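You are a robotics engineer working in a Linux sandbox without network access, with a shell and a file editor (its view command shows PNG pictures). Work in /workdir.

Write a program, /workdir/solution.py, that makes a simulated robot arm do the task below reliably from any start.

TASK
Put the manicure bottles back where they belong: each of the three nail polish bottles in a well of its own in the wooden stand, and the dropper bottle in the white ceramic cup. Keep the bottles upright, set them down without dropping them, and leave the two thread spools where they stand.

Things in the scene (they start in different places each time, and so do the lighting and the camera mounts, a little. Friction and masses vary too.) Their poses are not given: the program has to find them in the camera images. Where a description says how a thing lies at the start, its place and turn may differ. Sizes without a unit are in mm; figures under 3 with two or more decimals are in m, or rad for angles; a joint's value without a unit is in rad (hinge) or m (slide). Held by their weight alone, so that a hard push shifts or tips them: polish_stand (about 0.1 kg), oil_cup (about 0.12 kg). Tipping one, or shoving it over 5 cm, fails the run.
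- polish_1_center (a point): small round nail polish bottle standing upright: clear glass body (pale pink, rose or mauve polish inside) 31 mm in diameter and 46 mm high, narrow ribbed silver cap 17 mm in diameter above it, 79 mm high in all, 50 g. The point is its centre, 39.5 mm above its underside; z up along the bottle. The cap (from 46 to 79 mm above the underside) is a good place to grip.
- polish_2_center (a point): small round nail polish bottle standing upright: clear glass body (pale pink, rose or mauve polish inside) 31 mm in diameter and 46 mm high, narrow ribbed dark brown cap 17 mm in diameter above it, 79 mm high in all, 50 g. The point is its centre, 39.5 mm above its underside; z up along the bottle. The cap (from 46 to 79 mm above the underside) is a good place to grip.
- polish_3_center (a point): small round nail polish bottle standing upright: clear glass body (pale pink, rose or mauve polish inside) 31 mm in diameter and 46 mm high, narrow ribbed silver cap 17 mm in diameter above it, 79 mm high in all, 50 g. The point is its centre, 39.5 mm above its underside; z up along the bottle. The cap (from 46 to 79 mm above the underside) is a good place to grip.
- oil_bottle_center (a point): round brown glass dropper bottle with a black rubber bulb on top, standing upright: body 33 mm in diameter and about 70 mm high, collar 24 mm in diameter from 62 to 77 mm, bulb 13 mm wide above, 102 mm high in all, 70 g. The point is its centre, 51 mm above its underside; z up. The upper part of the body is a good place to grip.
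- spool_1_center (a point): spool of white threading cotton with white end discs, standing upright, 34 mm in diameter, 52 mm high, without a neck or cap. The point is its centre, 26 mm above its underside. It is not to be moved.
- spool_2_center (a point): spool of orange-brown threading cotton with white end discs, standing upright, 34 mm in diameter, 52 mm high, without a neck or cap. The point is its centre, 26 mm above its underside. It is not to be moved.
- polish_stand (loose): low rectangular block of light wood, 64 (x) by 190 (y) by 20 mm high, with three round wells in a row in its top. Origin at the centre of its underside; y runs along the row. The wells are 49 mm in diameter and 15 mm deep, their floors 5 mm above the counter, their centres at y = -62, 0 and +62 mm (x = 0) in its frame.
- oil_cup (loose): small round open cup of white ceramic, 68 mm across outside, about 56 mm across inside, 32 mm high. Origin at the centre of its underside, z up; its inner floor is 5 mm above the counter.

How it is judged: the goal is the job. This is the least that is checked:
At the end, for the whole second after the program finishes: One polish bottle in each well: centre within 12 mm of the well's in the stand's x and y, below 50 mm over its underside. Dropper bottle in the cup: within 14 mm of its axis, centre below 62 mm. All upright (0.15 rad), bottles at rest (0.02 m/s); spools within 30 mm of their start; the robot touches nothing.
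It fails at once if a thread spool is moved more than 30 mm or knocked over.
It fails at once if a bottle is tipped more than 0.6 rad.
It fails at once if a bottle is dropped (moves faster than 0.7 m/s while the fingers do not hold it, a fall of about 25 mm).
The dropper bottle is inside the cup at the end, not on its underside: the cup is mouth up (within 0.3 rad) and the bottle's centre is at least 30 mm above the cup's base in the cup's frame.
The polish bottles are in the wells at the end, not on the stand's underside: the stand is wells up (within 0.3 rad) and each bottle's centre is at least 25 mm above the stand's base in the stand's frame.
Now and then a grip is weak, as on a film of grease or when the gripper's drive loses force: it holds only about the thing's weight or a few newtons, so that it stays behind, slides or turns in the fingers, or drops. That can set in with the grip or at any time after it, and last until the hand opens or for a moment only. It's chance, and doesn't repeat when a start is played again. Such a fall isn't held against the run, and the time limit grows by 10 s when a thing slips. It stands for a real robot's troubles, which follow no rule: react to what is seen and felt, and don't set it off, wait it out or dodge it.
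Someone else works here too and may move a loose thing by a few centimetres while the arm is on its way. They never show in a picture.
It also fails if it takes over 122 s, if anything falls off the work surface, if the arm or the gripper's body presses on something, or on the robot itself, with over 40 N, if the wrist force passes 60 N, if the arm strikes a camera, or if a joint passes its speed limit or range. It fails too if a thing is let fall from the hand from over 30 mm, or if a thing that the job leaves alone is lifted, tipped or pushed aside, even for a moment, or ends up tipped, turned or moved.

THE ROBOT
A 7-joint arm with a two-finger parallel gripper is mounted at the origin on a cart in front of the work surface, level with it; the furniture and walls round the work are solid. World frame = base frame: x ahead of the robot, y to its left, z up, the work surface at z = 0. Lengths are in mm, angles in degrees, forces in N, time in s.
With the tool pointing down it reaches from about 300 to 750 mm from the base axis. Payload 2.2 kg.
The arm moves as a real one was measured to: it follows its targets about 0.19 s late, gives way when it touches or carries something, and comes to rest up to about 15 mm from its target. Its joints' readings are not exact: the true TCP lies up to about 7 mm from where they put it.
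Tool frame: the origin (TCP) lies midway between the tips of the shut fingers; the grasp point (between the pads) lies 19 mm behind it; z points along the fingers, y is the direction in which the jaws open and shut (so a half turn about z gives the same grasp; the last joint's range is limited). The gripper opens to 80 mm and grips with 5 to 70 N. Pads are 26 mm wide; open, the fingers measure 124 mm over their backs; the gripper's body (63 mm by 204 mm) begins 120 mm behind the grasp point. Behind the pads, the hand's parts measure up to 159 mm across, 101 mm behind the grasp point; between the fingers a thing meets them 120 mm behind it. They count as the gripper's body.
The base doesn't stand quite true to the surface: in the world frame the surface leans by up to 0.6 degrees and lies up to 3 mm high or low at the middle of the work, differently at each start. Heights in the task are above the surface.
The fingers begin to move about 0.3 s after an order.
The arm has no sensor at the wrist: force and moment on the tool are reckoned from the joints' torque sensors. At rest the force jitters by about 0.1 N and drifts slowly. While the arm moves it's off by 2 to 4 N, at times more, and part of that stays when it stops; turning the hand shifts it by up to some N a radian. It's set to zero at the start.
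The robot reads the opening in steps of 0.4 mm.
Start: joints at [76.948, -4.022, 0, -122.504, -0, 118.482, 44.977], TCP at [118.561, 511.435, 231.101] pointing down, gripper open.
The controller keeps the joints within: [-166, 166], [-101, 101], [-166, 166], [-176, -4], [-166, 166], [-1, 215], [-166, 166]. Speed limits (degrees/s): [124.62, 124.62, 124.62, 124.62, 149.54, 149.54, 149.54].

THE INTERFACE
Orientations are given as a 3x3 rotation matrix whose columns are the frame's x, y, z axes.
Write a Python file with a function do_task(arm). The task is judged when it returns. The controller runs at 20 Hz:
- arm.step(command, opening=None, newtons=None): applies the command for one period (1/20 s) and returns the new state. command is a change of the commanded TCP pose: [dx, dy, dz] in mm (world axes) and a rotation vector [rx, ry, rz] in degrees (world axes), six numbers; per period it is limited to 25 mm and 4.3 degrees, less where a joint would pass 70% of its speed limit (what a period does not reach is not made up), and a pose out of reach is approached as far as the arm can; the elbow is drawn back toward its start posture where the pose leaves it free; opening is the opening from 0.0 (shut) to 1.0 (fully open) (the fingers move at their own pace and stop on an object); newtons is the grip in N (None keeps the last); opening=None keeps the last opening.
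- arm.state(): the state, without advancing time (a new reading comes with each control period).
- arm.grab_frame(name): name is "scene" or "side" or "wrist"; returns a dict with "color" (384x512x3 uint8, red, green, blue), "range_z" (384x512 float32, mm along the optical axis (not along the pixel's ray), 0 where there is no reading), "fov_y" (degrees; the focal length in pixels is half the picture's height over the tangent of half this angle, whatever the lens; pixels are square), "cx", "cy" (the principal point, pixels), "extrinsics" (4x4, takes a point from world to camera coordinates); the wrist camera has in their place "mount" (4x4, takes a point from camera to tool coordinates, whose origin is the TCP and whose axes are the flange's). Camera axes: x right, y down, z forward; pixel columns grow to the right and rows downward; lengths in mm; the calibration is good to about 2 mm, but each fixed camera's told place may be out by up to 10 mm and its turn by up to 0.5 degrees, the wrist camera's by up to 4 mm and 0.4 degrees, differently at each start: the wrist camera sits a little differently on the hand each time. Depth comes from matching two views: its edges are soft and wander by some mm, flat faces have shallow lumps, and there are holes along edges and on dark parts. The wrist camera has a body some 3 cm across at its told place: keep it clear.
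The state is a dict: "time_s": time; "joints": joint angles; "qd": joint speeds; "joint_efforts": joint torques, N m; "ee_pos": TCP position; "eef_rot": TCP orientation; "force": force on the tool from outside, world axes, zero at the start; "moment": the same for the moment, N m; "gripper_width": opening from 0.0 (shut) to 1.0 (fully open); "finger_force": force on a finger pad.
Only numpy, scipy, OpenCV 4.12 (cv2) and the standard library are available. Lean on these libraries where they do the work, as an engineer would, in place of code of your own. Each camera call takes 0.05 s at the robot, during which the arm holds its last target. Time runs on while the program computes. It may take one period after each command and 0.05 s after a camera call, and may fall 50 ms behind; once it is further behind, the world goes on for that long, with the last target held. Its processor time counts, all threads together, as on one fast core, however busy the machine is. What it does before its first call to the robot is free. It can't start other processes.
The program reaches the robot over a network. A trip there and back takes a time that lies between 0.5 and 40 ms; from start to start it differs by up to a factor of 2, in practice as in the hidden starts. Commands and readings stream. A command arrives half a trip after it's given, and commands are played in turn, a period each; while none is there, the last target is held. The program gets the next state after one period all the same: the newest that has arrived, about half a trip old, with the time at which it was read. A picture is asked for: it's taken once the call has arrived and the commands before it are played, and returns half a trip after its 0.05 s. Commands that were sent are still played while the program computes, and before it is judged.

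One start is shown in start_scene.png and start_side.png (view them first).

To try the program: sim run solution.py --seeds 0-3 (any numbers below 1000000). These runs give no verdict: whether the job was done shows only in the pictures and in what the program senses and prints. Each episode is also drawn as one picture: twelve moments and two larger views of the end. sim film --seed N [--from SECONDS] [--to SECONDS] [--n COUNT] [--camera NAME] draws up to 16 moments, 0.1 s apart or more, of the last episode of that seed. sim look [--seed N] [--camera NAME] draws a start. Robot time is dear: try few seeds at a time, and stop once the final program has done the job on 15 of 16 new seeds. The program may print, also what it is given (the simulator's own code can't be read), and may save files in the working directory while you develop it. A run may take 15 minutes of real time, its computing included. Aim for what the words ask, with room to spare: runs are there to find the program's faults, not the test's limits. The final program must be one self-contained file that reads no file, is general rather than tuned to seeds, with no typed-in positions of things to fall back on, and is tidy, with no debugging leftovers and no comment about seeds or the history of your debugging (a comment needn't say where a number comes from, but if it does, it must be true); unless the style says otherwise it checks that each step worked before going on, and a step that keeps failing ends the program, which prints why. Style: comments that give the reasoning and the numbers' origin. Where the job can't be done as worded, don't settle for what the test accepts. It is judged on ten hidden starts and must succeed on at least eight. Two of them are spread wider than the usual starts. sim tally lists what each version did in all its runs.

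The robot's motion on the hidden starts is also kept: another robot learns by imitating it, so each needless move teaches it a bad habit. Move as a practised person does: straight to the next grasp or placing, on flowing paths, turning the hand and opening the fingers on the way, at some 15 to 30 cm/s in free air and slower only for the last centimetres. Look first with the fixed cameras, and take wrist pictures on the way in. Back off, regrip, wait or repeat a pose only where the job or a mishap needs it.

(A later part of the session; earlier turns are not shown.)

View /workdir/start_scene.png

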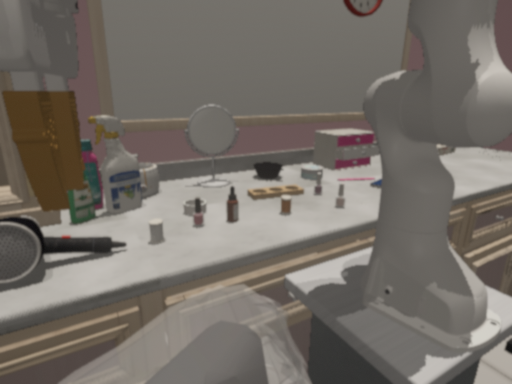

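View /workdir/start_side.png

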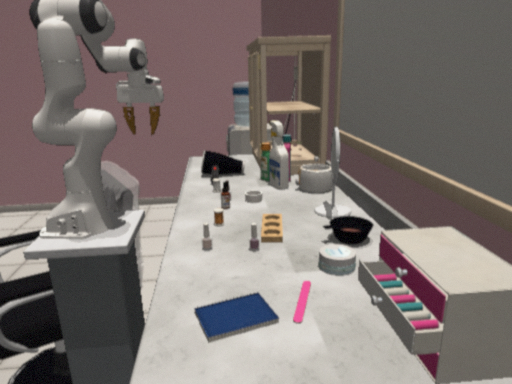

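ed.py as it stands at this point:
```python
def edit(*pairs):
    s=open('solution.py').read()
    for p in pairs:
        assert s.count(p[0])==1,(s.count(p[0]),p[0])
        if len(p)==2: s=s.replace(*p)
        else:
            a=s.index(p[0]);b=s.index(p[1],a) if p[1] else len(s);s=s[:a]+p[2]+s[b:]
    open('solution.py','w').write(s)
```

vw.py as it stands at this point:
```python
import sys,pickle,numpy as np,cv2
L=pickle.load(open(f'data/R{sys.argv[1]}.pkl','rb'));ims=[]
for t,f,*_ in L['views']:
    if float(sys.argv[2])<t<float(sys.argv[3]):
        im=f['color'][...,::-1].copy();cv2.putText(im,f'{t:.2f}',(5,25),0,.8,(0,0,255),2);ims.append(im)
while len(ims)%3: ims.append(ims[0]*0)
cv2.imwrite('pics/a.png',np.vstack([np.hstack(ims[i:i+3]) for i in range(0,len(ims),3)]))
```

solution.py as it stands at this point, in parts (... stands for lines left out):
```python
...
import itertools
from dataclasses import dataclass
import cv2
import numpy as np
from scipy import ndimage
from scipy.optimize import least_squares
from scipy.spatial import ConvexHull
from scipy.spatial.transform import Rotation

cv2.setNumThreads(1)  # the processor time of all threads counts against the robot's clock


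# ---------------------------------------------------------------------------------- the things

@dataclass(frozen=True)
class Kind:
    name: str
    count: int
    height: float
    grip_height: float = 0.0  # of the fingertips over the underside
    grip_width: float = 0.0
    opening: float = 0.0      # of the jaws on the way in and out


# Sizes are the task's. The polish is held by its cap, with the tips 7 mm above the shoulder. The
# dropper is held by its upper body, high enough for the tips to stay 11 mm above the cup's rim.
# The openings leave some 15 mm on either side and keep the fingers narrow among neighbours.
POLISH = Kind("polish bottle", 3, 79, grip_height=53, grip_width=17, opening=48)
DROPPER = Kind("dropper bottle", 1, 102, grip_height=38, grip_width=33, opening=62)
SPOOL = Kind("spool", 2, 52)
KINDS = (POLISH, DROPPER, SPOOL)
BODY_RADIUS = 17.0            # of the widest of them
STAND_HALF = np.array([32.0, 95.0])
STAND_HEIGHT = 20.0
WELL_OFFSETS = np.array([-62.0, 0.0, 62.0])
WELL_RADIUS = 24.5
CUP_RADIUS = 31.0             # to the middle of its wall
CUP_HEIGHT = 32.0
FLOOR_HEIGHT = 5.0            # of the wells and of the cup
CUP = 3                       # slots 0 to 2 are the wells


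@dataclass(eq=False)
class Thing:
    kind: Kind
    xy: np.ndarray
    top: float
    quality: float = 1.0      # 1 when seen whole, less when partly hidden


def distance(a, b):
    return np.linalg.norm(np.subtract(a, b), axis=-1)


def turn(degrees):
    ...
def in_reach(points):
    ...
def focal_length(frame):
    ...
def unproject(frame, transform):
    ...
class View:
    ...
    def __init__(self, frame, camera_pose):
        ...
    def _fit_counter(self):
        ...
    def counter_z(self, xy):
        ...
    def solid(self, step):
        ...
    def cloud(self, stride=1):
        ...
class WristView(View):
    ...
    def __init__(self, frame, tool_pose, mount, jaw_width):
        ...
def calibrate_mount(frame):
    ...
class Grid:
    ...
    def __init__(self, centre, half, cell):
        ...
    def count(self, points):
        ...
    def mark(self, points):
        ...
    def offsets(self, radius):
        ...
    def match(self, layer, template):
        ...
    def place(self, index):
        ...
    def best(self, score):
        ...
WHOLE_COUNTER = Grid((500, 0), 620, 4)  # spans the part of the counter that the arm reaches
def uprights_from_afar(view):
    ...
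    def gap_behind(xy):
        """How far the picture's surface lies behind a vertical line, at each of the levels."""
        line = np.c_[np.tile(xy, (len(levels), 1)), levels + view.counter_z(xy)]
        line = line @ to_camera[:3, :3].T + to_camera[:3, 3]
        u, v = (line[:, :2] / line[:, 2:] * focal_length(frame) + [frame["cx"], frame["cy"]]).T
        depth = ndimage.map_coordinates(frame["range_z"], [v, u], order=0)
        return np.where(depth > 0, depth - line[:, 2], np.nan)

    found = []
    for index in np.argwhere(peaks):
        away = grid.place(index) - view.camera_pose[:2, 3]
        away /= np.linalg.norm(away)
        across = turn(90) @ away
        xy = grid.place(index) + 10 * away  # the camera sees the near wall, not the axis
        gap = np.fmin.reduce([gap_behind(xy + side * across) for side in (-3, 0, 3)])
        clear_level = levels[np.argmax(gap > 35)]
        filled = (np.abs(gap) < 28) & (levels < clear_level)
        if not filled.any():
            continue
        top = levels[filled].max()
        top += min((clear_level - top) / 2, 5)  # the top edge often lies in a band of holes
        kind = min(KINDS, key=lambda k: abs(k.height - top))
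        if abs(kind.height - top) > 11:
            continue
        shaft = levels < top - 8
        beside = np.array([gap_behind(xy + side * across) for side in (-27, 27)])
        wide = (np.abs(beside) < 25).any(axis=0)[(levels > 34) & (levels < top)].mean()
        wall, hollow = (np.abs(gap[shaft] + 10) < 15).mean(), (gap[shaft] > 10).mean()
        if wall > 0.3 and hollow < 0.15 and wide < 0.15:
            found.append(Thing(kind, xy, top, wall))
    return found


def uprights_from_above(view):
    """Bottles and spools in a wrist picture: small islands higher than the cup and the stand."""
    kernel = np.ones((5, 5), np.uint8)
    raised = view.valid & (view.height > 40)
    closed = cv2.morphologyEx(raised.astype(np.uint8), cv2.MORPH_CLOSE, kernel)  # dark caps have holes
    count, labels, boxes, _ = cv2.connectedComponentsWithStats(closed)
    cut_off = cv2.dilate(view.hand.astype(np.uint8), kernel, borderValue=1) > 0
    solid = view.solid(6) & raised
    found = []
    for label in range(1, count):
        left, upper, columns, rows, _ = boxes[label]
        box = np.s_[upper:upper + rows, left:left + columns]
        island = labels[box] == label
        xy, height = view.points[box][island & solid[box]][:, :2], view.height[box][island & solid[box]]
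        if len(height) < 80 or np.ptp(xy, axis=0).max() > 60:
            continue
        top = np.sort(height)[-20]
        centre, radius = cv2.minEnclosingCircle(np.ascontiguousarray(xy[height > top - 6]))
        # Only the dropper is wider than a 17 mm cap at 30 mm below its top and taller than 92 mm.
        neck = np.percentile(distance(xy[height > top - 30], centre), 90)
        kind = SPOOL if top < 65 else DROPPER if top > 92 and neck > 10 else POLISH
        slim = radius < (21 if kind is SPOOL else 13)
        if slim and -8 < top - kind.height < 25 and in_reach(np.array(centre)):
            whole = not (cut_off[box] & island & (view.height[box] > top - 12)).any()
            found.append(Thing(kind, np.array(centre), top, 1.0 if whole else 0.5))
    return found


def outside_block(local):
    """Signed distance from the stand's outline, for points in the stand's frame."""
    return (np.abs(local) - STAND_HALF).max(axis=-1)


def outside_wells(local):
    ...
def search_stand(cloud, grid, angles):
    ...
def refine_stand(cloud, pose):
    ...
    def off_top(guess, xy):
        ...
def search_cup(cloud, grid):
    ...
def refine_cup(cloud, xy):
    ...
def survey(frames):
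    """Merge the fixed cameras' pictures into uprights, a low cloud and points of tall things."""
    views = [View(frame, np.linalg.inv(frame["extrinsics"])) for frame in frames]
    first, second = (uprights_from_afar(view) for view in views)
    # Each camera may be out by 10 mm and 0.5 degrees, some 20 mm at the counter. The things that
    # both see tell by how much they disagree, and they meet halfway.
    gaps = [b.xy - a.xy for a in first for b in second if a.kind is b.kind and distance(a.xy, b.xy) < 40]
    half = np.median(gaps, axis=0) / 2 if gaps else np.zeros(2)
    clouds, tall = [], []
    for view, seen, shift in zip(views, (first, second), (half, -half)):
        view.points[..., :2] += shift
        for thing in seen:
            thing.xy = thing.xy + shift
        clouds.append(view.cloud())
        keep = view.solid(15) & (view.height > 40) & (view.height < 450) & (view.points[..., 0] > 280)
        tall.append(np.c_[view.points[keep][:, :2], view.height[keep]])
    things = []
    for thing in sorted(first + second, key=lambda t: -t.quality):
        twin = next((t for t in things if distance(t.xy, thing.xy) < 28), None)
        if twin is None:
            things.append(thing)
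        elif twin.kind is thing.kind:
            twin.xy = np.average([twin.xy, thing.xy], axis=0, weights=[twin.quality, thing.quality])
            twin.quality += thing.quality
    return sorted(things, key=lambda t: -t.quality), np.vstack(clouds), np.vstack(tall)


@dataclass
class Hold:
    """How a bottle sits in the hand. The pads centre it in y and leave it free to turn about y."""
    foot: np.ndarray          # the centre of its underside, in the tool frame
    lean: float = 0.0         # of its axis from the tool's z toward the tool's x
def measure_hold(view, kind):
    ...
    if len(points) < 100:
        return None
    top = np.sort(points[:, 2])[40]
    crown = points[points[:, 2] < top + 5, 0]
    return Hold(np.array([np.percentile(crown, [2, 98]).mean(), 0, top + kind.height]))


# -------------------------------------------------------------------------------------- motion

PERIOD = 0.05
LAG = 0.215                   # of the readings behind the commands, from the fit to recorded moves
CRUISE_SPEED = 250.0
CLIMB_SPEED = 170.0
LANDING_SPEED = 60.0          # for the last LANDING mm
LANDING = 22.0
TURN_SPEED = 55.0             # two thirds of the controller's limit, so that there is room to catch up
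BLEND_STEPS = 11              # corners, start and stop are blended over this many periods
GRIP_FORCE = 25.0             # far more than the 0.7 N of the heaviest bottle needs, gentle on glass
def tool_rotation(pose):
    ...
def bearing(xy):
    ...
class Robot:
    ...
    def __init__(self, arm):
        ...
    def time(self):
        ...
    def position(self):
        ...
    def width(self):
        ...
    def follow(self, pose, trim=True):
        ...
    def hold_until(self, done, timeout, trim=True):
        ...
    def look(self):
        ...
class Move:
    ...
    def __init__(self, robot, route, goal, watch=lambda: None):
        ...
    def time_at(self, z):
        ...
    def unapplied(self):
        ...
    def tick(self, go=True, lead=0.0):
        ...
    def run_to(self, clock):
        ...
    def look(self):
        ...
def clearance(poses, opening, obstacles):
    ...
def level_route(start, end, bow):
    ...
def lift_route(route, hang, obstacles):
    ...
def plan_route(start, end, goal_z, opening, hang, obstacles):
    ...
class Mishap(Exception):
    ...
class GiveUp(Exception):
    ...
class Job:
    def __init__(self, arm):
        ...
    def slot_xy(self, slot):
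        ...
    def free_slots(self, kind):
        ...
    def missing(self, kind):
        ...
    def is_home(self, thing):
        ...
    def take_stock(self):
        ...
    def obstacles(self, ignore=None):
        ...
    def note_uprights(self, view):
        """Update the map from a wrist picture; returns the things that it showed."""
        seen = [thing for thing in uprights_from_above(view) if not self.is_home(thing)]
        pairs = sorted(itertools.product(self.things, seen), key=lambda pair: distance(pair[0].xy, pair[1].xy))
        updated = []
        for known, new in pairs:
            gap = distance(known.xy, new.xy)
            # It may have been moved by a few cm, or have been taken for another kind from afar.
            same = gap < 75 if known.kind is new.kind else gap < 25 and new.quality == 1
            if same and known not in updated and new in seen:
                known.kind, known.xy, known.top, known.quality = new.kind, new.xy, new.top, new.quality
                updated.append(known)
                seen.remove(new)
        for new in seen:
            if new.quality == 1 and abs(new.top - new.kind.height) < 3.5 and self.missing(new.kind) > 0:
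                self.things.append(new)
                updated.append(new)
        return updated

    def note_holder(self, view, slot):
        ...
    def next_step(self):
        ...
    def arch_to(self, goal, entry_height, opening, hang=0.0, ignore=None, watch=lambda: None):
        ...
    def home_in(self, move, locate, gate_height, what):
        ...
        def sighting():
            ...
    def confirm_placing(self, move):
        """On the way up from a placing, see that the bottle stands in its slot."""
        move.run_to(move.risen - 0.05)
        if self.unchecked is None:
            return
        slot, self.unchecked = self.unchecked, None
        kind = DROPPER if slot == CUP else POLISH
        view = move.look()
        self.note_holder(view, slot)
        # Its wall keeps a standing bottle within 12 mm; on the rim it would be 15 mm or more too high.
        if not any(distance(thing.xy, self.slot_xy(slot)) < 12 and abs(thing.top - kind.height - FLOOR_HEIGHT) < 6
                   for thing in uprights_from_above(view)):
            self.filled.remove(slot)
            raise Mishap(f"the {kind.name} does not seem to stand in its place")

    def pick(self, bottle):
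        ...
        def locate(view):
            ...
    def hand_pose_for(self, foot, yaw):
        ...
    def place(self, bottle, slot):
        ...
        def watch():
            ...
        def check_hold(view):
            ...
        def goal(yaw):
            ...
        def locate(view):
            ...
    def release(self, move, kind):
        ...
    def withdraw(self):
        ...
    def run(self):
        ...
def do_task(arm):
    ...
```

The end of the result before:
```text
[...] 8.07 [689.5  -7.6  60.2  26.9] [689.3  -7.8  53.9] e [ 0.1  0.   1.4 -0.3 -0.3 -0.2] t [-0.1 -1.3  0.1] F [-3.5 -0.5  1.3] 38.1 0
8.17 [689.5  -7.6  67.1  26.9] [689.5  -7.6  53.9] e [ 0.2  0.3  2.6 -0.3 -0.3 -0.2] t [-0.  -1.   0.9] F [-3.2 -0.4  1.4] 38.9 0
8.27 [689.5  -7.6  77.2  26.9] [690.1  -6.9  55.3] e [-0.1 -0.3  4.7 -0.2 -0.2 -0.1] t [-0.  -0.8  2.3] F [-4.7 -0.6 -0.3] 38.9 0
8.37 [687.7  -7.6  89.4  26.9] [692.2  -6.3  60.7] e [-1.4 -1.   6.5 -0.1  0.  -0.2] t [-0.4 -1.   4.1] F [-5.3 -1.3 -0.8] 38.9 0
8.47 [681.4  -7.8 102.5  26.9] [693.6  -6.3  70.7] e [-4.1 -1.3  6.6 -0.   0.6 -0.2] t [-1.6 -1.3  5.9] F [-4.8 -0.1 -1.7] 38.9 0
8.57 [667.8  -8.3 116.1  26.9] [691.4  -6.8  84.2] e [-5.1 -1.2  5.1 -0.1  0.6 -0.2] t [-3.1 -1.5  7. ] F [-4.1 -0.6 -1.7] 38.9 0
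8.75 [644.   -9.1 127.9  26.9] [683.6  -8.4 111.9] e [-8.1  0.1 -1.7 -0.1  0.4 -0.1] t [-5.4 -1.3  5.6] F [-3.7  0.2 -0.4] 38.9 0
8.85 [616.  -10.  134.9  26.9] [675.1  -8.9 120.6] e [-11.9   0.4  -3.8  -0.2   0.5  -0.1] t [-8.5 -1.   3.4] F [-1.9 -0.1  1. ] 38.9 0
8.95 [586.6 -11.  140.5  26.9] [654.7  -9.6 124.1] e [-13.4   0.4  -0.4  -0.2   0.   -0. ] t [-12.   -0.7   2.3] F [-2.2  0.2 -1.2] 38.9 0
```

```bash
cd /workdir; cat > t3.py <<'E'
from solution import *
import pickle
np.set_printoptions(precision=1,suppress=True,linewidth=200)
ims=[];hs=[]
for s in(0,1,2,3):
  for t,f,T,m,w in pickle.load(open(f'data/R{s}.pkl','rb'))['views']:
    v=WristView(f,T,m,w)
    if w<31:
        if len(hs)<14 and (s,int(t/3)) not in [h[0] for h in hs]:
            P=v.in_tool[v.valid];P=P[(abs(P[:,1])<5)&(abs(P[:,0])<30)];im=np.zeros((560,140*1,3),'uint8')
            for p in P: cv2.circle(im,(int(p[0]*4+50),int(p[2]*4+280)),0,(255,255,255))
            cv2.line(im,(50,0),(50,560),(0,0,255));hs.append(((s,int(t/3)),im))
        continue
    for th in uprights_from_above(v):
      if distance(th.xy,T[:2,3])<130 and s<2 and t<11 and len(ims)<14:
        im=np.zeros((480,140,3),'uint8')
        for mk,c in((v.valid,(0,0,255)),(v.solid(6),(255,255,255))):
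          r=distance(v.points[mk][:,:2],th.xy);h=v.height[mk]
          for a,b in zip(r[r<30],h[r<30]):cv2.circle(im,(int(a*4+5),int(460-b*4)),0,c)
        cv2.putText(im,f'{s} {t:.1f} {th.kind.name[:2]} {th.quality}',(0,15),0,.45,(0,255,0));ims.append(im)
while len(ims)<14:ims.append(ims[0]*0)
cv2.imwrite('pics/a.png',np.vstack([np.hstack(ims),np.hstack([h[1] for h in hs])]))
E
python3 t3.py
```

View /workdir/pics/a.png

View /workdir/pics/film_17_0.png

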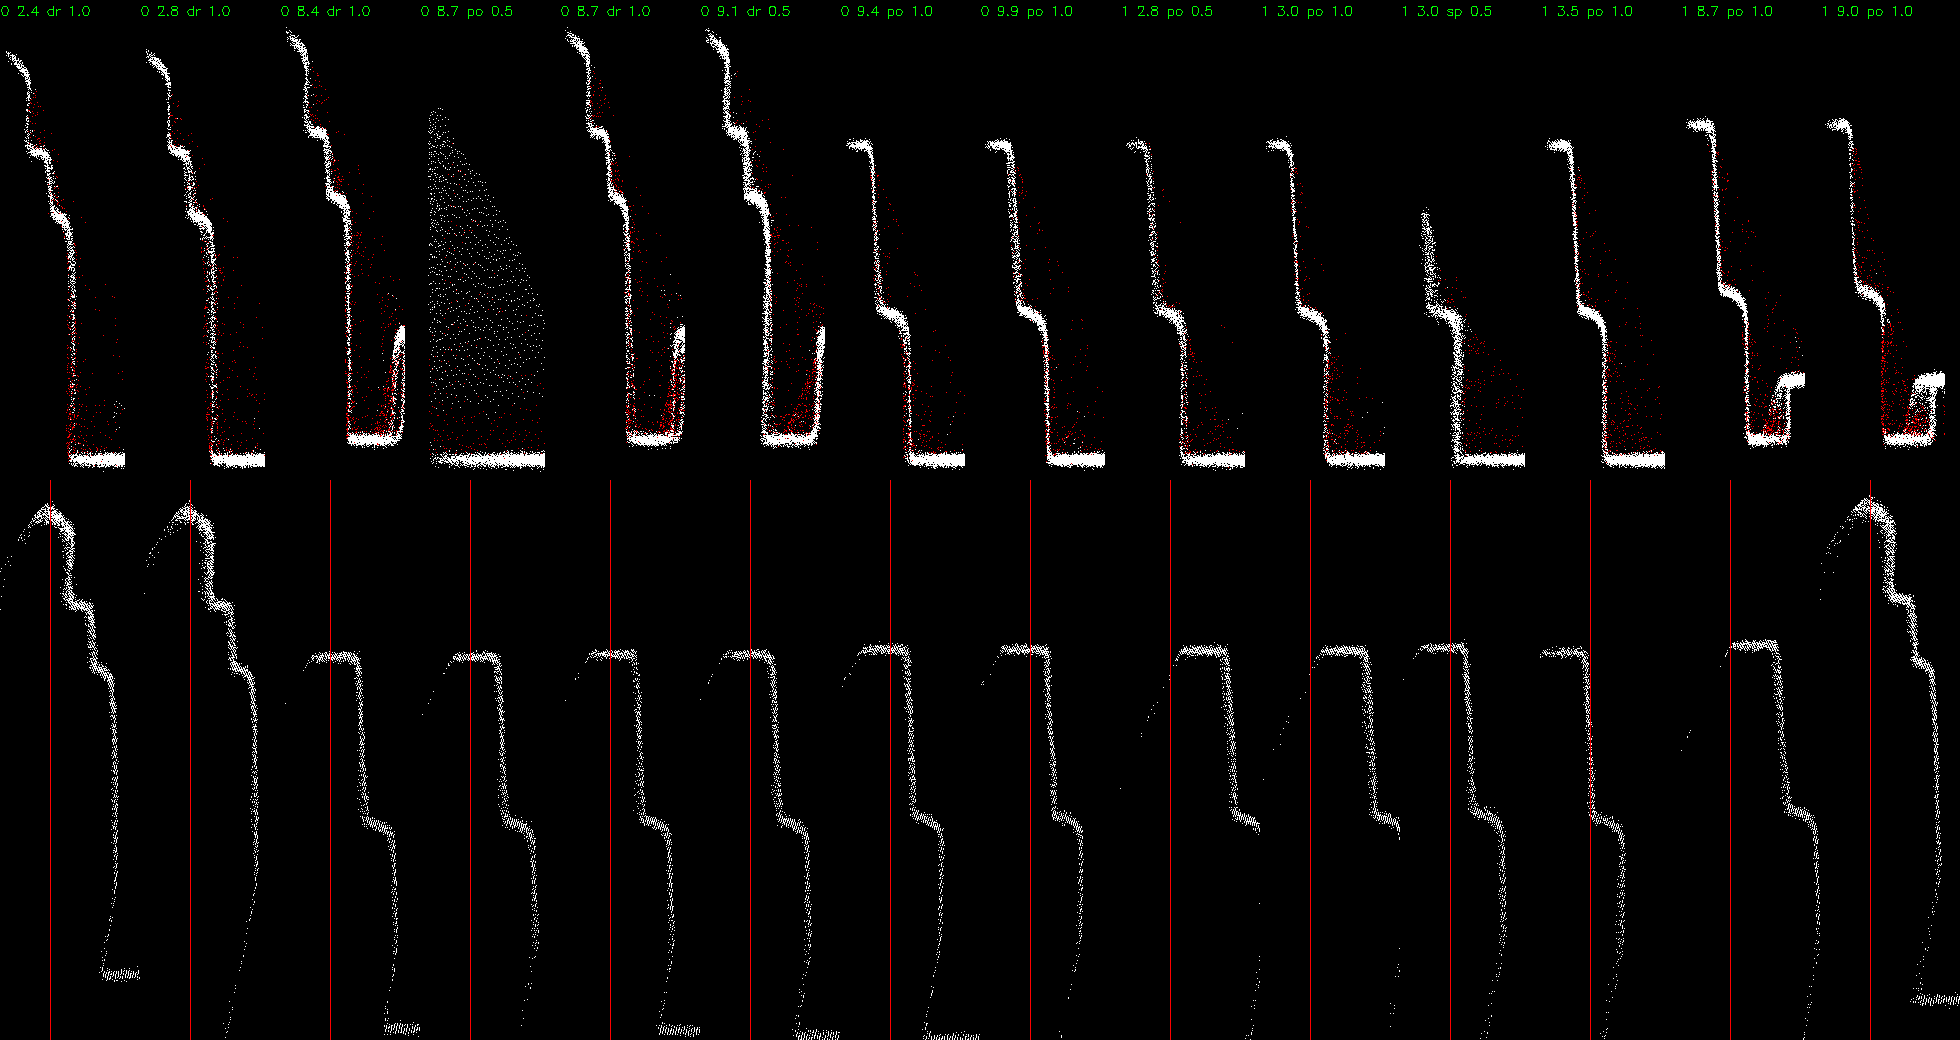

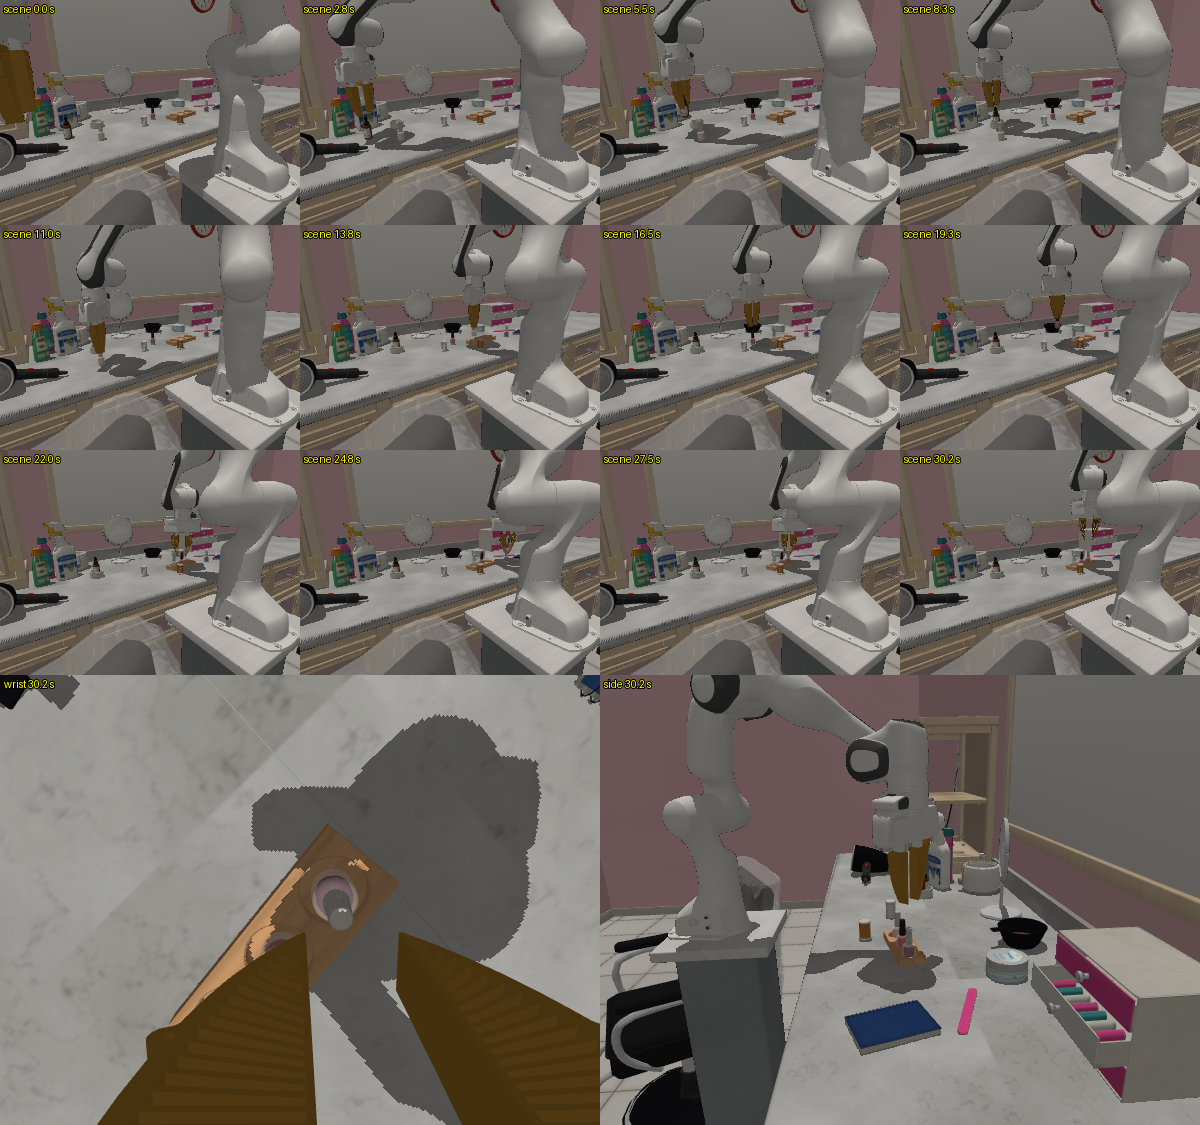

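```bash
cd /workdir; python3 - <<'E'
from ed import edit
edit(
("@dataclass(frozen=True)\nclass Kind","KINDS = ",'''class Kind:
    """A round thing: its outline as (radius, height) pairs, and how it is gripped."""

    def __init__(self, name, count, outline, grip_height=0.0, grip_width=0.0):
        self.name, self.count = name, count
        self.height = outline[-1][1]
        self.grip_height = grip_height  # of the fingertips over the underside
        self.grip_width = grip_width
        # Signed distance from the outline in cells of 0.25 mm, for heights from -40 mm up.
        inside = np.zeros((720, 240), np.uint8)
        cv2.fillPoly(inside, [np.rint(4 * (np.array([(0, 0), *outline]) + [0, 40])).astype(np.int32)], 1)
        self.gaps = (ndimage.distance_transform_edt(1 - inside) - ndimage.distance_transform_edt(inside)) / 4

    def off_surface(self, points, foot, axis):
        """Signed distance of points from such a thing, whose underside's centre is at foot."""
        along = (points - foot) @ axis
        radius = distance(points - foot, along[:, None] * axis)
        return ndimage.map_coordinates(self.gaps, [4 * (along + 40), 4 * radius], order=1, mode="nearest")


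# Overall sizes are the task's; shoulders and tapers were measured in wrist depth pictures. The
# polish is held by its cap, with the tips 7 mm above the 46 mm given for its body. The dropper is
# held by its upper body, high enough for the tips to stay 11 mm above the cup's rim.
POLISH = Kind("polish bottle", 3, [(15.2, 0), (15.2, 32), (13.5, 35.5), (8.5, 37), (6.3, 79), (0, 79)],
              grip_height=53, grip_width=17)
DROPPER = Kind("dropper bottle", 1, [(16.5, 0), (16.5, 56), (14.5, 60), (11.5, 61), (11, 76.5), (5.7, 77),
                                     (5.7, 95), (3, 100), (0, 102)], grip_height=38, grip_width=33)
SPOOL = Kind("spool", 2, [(16.5, 0), (16.5, 52), (0, 52)])
'''),
("    top: float\n    quality: float = 1.0      # 1 when seen whole, less when partly hidden",
 "    base: float = 0.0         # height of its underside\n    quality: float = 1.0      # share of the evidence that fits"),
("found.append(Thing(kind, xy, top, wall))","found.append(Thing(kind, xy, quality=wall))"),
("CUP = 3  ","UP = np.array([0.0, 0.0, 1.0])\nCUP = 3  "),
("def uprights_from_above","def outside_block",'''def fit_shape(points, kind, placing, guess):
    """Fit the parameters of placing(parameters) -> (foot, axis); also returns the share that fits."""
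    points = points[::len(points) // 300 + 1].astype(float)
    fit = least_squares(lambda change: kind.off_surface(points, *placing(guess + change)),
                        np.zeros(len(guess)), x_scale=4.0, loss="soft_l1", ftol=1e-3, max_nfev=15)
    return guess + fit.x, (np.abs(fit.fun) < 1.5).mean()  # twice the wrist camera's depth noise


def uprights_from_above(view):
    """Bottles and spools in a wrist picture: islands over the cup's level that fit an outline."""
    raised = view.valid & (view.height > CUP_HEIGHT + 2)
    closed = cv2.morphologyEx(raised.astype(np.uint8), cv2.MORPH_CLOSE, np.ones((5, 5), np.uint8))
    _, labels = cv2.connectedComponents(closed)  # closed, because dark caps have holes
    solid = view.solid(6) & raised
    found = []
    for label, box in enumerate(ndimage.find_objects(labels), 1):
        island = (labels[box] == label) & solid[box]
        points = np.c_[view.points[box][island][:, :2], view.height[box][island]]
        if len(points) < 150 or np.ptp(points[:, :2], axis=0).max() > 80:
            continue
        top = np.sort(points[:, 2])[-10]
        centre, _ = cv2.minEnclosingCircle(points[points[:, 2] > top - 6, :2].copy())
        fits = [(*fit_shape(points, kind, lambda foot: (foot, UP), np.r_[centre, max(top - kind.height, 0)]), kind)
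                for kind in KINDS if -30 < top - kind.height < STAND_HEIGHT + 4]
        for foot, share, kind in sorted(fits, key=lambda fit: -fit[1])[:1]:
            if share > 0.75 and foot[2] > -4 and in_reach(foot):
                found.append(Thing(kind, foot[:2], foot[2], share))
    return found


'''),
("    lean: float = 0.0 ","# -------------------------------------------------------------------------------------- motion",'''    lean: float = 0.0         # positive when the underside has swung toward the tool's x


def measure_hold(view, kind):
    """The pose of the bottle between the fingers, or None if the picture shows none there."""
    def placing(parameters):
        top_x, top_z, lean = parameters
        axis = -np.array([np.sin(np.radians(lean)), 0, np.cos(np.radians(lean))])
        return np.array([top_x, 0, top_z]) - kind.height * axis, axis

    x, y, z = cv2.split(view.in_tool)
    points = view.in_tool[view.solid(6) & (np.abs(y) < 10) & (np.abs(x) < 55) & (z < 35)
                          & (view.height > CUP_HEIGHT + 2)]
    if len(points) < 80:
        return None
    top = np.median(points[np.argsort(points[:, 2])[:60]], axis=0)
    guesses = [np.array([top[0], top[2], lean]) for lean in range(-70, 71, 10)]
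    guess = min(guesses, key=lambda g: np.abs(kind.off_surface(points[::8], *placing(g))).clip(0, 8).mean())
    parameters, share = fit_shape(points, kind, placing, guess)
    return Hold(placing(parameters)[0], parameters[2]) if share > 0.5 else None


'''),
("gap < 25 and new.quality == 1","gap < 25"),
("known.kind, known.xy, known.top, known.quality = new.kind, new.xy, new.top, new.quality","known.kind, known.xy, known.base = new.kind, new.xy, new.base"),
("new.quality == 1 and abs(new.top - new.kind.height) < 3.5 and ",""),
("abs(thing.top - kind.height - FLOOR_HEIGHT) < 6","abs(thing.base - FLOOR_HEIGHT) < 4"),
)
E
cat > t4.py <<'E'
from solution import *
import pickle,time,sys
np.set_printoptions(precision=1,suppress=True,linewidth=200)
for s in sys.argv[1:]:
  for t,f,T,m,w in pickle.load(open(f'data/R{s}.pkl','rb'))['views']:
    t0=time.time();v=WristView(f,T,m,w)
    if w<31: r=measure_hold(v,POLISH if w<20 else DROPPER)
    else: r=[(t.kind.name[:2],t.xy,round(float(t.base),1),round(float(t.quality),2)) for t in uprights_from_above(v)]
    print(s,round(t,1),T[:3,3].round(),str(r).replace('array',''),round((time.time()-t0)*1e3))
E
python3 t4.py 0 1 3
```

```text
0 2.0 [404. 422. 180.] [('dr', ([547. , 391.8]), -0.0, 0.97)] 18
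0 2.4 [493. 403. 169.] [('dr', ([546.5, 390.6]), 0.1, 0.99), ('po', ([448. , 275.1]), 0.1, 0.98)] 26
0 2.8 [541. 388. 127.] [('dr', ([546.5, 391. ]), 0.1, 0.98), ('po', ([447.9, 275.7]), 0.3, 0.98)] 21
0 4.8 [549. 393.  63.] Hold(foot=([-0.1,  0. , 38.3]), lean=np.float64(0.1710607861379435)) 10
0 5.4 [551. 349. 123.] Hold(foot=([-0. ,  0. , 38.4]), lean=np.float64(0.22104524880233067)) 9
0 5.8 [577. 264. 133.] Hold(foot=([-0. ,  0. , 38.3]), lean=np.float64(0.1752046711039318)) 10
0 6.6 [626. 240.  85.] Hold(foot=([ 0. ,  0. , 38.4]), lean=np.float64(0.2544078209523537)) 9
0 8.4 [621. 244. 122.] [('dr', ([624.4, 240.1]), 4.9, 0.99), ('po', ([447.2, 274.3]), 0.2, 0.98)] 22
0 8.7 [593. 251. 143.] [('dr', ([624. , 240.1]), 4.9, 0.98), ('po', ([446.8, 274.7]), 0.2, 0.96)] 21
0 9.1 [502. 272. 142.] [('dr', ([624.6, 240.4]), 5.0, 0.99)] 13
0 9.4 [449. 272. 117.] [('po', ([447.4, 275.3]), 0.1, 0.99)] 16
0 9.9 [445. 273.  89.] [('po', ([446.6, 275.9]), 0.0, 0.98)] 16
0 11.6 [450. 277.  75.] Hold(foot=([ 1. ,  0. , 53.1]), lean=np.float64(0.2568968089077608)) 10
0 13.1 [472. -22. 138.] Hold(foot=([ 1.1,  0. , 53.1]), lean=np.float64(0.3485922611854832)) 12
0 13.4 [ 483. -110.  139.] Hold(foot=([ 1.2,  0. , 53. ]), lean=np.float64(0.3876445789879823)) 10
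0 14.1 [ 496. -164.   90.] Hold(foot=([ 1.3,  0. , 53.2]), lean=np.float64(0.5409628333021557)) 10
0 15.7 [ 501. -160.   91.] [('po', ([556.6, -58.6]), 0.1, 0.96), ('po', ([ 498.3, -163.5]), 5.0, 0.97)] 16
0 15.8 [ 505. -151.  112.] [('po', ([556. , -59.5]), 0.1, 0.97), ('sp', ([490.5,  36.3]), -0.1, 0.94), ('po', ([ 497.9, -164.4]), 5.0, 0.99)] 22
0 16.2 [ 524. -106.  131.] [('po', ([557.7, -58.6]), 0.1, 0.95), ('sp', ([491.8,  37.1]), -0.1, 0.97), ('po', ([ 499.5, -163.6]), 4.9, 0.97), ('sp', ([ 410.4, -134. ]), -0.2, 0.98)] 26
0 17.1 [559. -59.  93.] [('po', ([557. , -58.5]), -0.0, 0.98), ('sp', ([490.9,  35.7]), -0.1, 0.97), ('po', ([ 499.1, -163.9]), 5.2, 0.97)] 23
0 18.9 [559. -58.  73.] Hold(foot=([ 0. ,  0. , 52.4]), lean=np.float64(-0.07870154685549398)) 9
0 19.8 [ 530. -149.  167.] Hold(foot=([ 0.2,  0. , 52.5]), lean=np.float64(0.10024761776452687)) 10
0 20.3 [ 512. -202.  167.] Hold(foot=([-0. ,  0. , 52.4]), lean=np.float64(-0.1829290355135337)) 7
0 20.9 [ 503. -226.   92.] Hold(foot=([ 0.2,  0. , 52.5]), lean=np.float64(0.04197506339789367)) 9
0 22.5 [ 509. -228.   92.] [('po', ([ 505.1, -227.8]), 4.9, 0.98)] 11
0 22.9 [ 501. -263.  128.] [('po', ([ 487.6, -416.2]), 0.4, 0.97)] 15
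0 23.3 [ 488. -367.  136.] [('po', ([ 486.8, -415.8]), 0.0, 0.97)] 17
0 23.7 [ 483. -412.   99.] [('po', ([ 486.7, -416.1]), -0.0, 0.99), ('po', ([ 503.4, -229.1]), 5.4, 0.98)] 16
0 25.5 [ 491. -415.   73.] Hold(foot=([-0.7,  0. , 52.5]), lean=np.float64(-0.0374130288658777)) 9
0 25.8 [ 493. -404.  116.] Hold(foot=([-0.7,  0. , 52.5]), lean=np.float64(-0.060376824274546326)) 10
0 26.1 [ 513. -335.  148.] Hold(foot=([-0.5,  0. , 52.6]), lean=np.float64(0.2232647491231136)) 9
0 26.8 [ 509. -288.   86.] Hold(foot=([-0.5,  0. , 52.8]), lean=np.float64(0.3631294011577344)) 10
0 28.7 [ 518. -288.  130.] [('po', ([ 514.3, -287. ]), 4.9, 0.97)] 11
1 2.3 [421. 291. 162.] [('po', ([542.4, 215.4]), 0.1, 0.98)] 11
1 2.8 [502. 239. 143.] [('po', ([542. , 214.1]), 0.2, 1.0), ('po', ([496.2,  89.4]), 0.3, 0.98)] 18
1 3.0 [536. 214. 114.] [('po', ([539.7, 215.8]), -0.1, 0.98), ('po', ([494.4,  91. ]), 0.2, 0.98)] 13
1 3.5 [542. 215.  87.] [('po', ([539.7, 215.8]), -0.0, 0.98)] 9
1 5.2 [542. 218.  72.] Hold(foot=([-2.3,  0. , 51.4]), lean=np.float64(-0.31192303976385666)) 9
1 6.0 [607. 109. 127.] Hold(foot=([-2.4,  0. , 51.4]), lean=np.float64(-0.4535867947444837)) 8
1 6.4 [664.  29. 125.] Hold(foot=([-2.1,  0. , 51.4]), lean=np.float64(-0.07880612015912483)) 8
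1 7.1 [690.  -6.  83.] Hold(foot=([-2.5,  0. , 51.3]), lean=np.float64(-0.4062495111013541)) 8
1 8.7 [690.  -7.  89.] [('po', ([690.2,  -6. ]), 4.9, 0.98), ('sp', ([490.3,  86.1]), -0.1, 0.79)] 14
1 9.0 [646. -10. 125.] [('po', ([688.2,  -6.8]), 5.0, 0.98), ('po', ([491.9,  87.4]), -0.0, 0.97)] 14
1 9.5 [541. -11. 146.] [('po', ([492.6,  87.5]), 0.0, 0.98), ('dr', ([498.5, -15.5]), 0.2, 0.98)] 16
3 3.0 [369.  44. 157.] [('sp', ([409.1, 159.5]), -0.2, 0.96), ('po', ([439.4, -84.8]), 0.0, 0.95)] 16
3 3.3 [415. -46. 139.] [('sp', ([408.4, 160.7]), -0.0, 0.94), ('po', ([438.5, -84.1]), 0.3, 0.98)] 11
3 4.0 [439. -93.  82.] [('po', ([439.4, -83.5]), -0.1, 0.98)] 10
3 4.7 [440. -76.  85.] [('po', ([437.7, -85.3]), 0.1, 0.99)] 9
3 7.1 [438. -88.  75.] Hold(foot=([ 7.4,  0. , 50. ]), lean=np.float64(1.6086819203024239)) 7
3 8.0 [555.  29. 117.] Hold(foot=([ 7.3,  0. , 50.1]), lean=np.float64(1.3456174468327384)) 8
3 8.4 [608.  97. 122.] Hold(foot=([ 7.5,  0. , 50.1]), lean=np.float64(1.5526726585223436)) 8
3 8.9 [643. 125.  89.] Hold(foot=([ 7.3,  0. , 50. ]), lean=np.float64(1.3908970019088993)) 7
3 10.6 [644. 115.  95.] [('po', ([653.3, 115.8]), 5.0, 0.99)] 8
3 10.9 [631. 119. 125.] [('po', ([650.7, 114.9]), 5.0, 0.98), ('sp', ([404.5, 158.8]), 0.1, 0.93)] 16
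3 11.2 [558. 126. 150.] [('po', ([650.1, 115.4]), 4.8, 0.97)] 9
3 11.5 [500. 128. 138.] [('po', ([654. , 115.4]), 4.7, 0.96), ('dr', ([508.6, 123. ]), 0.0, 0.97)] 11
3 12.1 [507. 124. 116.] [('po', ([652.8, 116. ]), 5.0, 0.98), ('dr', ([507.5, 123.1]), -0.1, 0.99)] 12
3 14.2 [509. 124.  62.] Hold(foot=([ 0.7,  0. , 36.5]), lean=np.float64(0.70753228365934)) 9
3 14.6 [509. 103. 106.] Hold(foot=([ 0.7,  0. , 36.6]), lean=np.float64(0.6494603779425763)) 8
3 15.0 [526.  19. 124.] Hold(foot=([ 0.6,  0. , 36.6]), lean=np.float64(0.5685086272449534)) 8
3 15.8 [545. -33.  80.] Hold(foot=([ 0.9,  0. , 36.7]), lean=np.float64(0.8019775507291534)) 8
3 17.6 [542. -31. 119.] [('dr', ([546. , -17.4]), 5.2, 0.98)] 6
3 18.2 [ 498. -144.  139.] [('dr', ([547. , -19.3]), 5.2, 0.98)] 6
3 18.6 [ 476. -208.  141.] [('dr', ([544.1, -20.3]), 5.3, 0.98), ('po', ([ 454.5, -260.8]), 0.1, 0.98)] 18
3 19.2 [ 453. -247.   91.] [('po', ([ 455.7, -261.6]), 0.0, 0.99)] 9
3 19.7 [ 459. -252.   87.] [('sp', ([ 506. , -393.9]), 35.3, 0.93), ('po', ([ 454.3, -261.3]), -0.0, 0.96)] 12
3 21.8 [ 458. -261.   75.] Hold(foot=([-9. ,  0. , 50.2]), lean=np.float64(-0.913549235332844)) 7
3 23.1 [564. -44. 187.] Hold(foot=([-8.5,  0. , 50.5]), lean=np.float64(-0.4335046153218413)) 8
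3 23.5 [613.  22. 185.] Hold(foot=([-8.8,  0. , 50.4]), lean=np.float64(-0.7403628249179891)) 8
3 24.5 [638.  53.  89.] Hold(foot=([-8.4,  0. , 50.5]), lean=np.float64(-0.3273571703475517)) 8
3 26.0 [636.  65.  95.] [('po', ([654.6, 111.3]), 5.0, 0.98), ('po', ([629.7,  62.6]), 5.0, 0.98), ('sp', ([547.1, -18.8]), 12.4, 0.98)] 18
3 27.6 [ 554. -255.  139.] [] 8
3 28.0 [ 524. -360.  127.] [('po', ([ 505.2, -391.8]), 0.0, 0.98)] 11
3 28.5 [ 506. -396.   92.] [('po', ([ 504.7, -390.6]), 0.1, 0.98)] 9
3 29.2 [ 509. -382.   92.] [('po', ([ 503.1, -391.9]), -0.0, 0.98)] 10
3 31.2 [ 504. -397.   75.] Hold(foot=([ 3.3,  0. , 53.2]), lean=np.float64(-0.9427032126651699)) 9
3 33.3 [631.  42. 183.] Hold(foot=([ 3.4,  0. , 53.3]), lean=np.float64(-0.7433940640045177)) 8
3 33.7 [646. 133. 167.] Hold(foot=([ 3.6,  0. , 53.4]), lean=np.float64(-0.48860911711212013)) 8
3 34.4 [669. 174.  74.] Hold(foot=([ 3.5,  0. , 53.3]), lean=np.float64(-0.665599889142997)) 8
3 36.1 [668. 175. 127.] [('po', ([673.3, 170.4]), 5.1, 0.97), ('po', ([654.3, 113. ]), 5.2, 0.97), ('po', ([628.9,  64.8]), 5.2, 0.99)] 21
```

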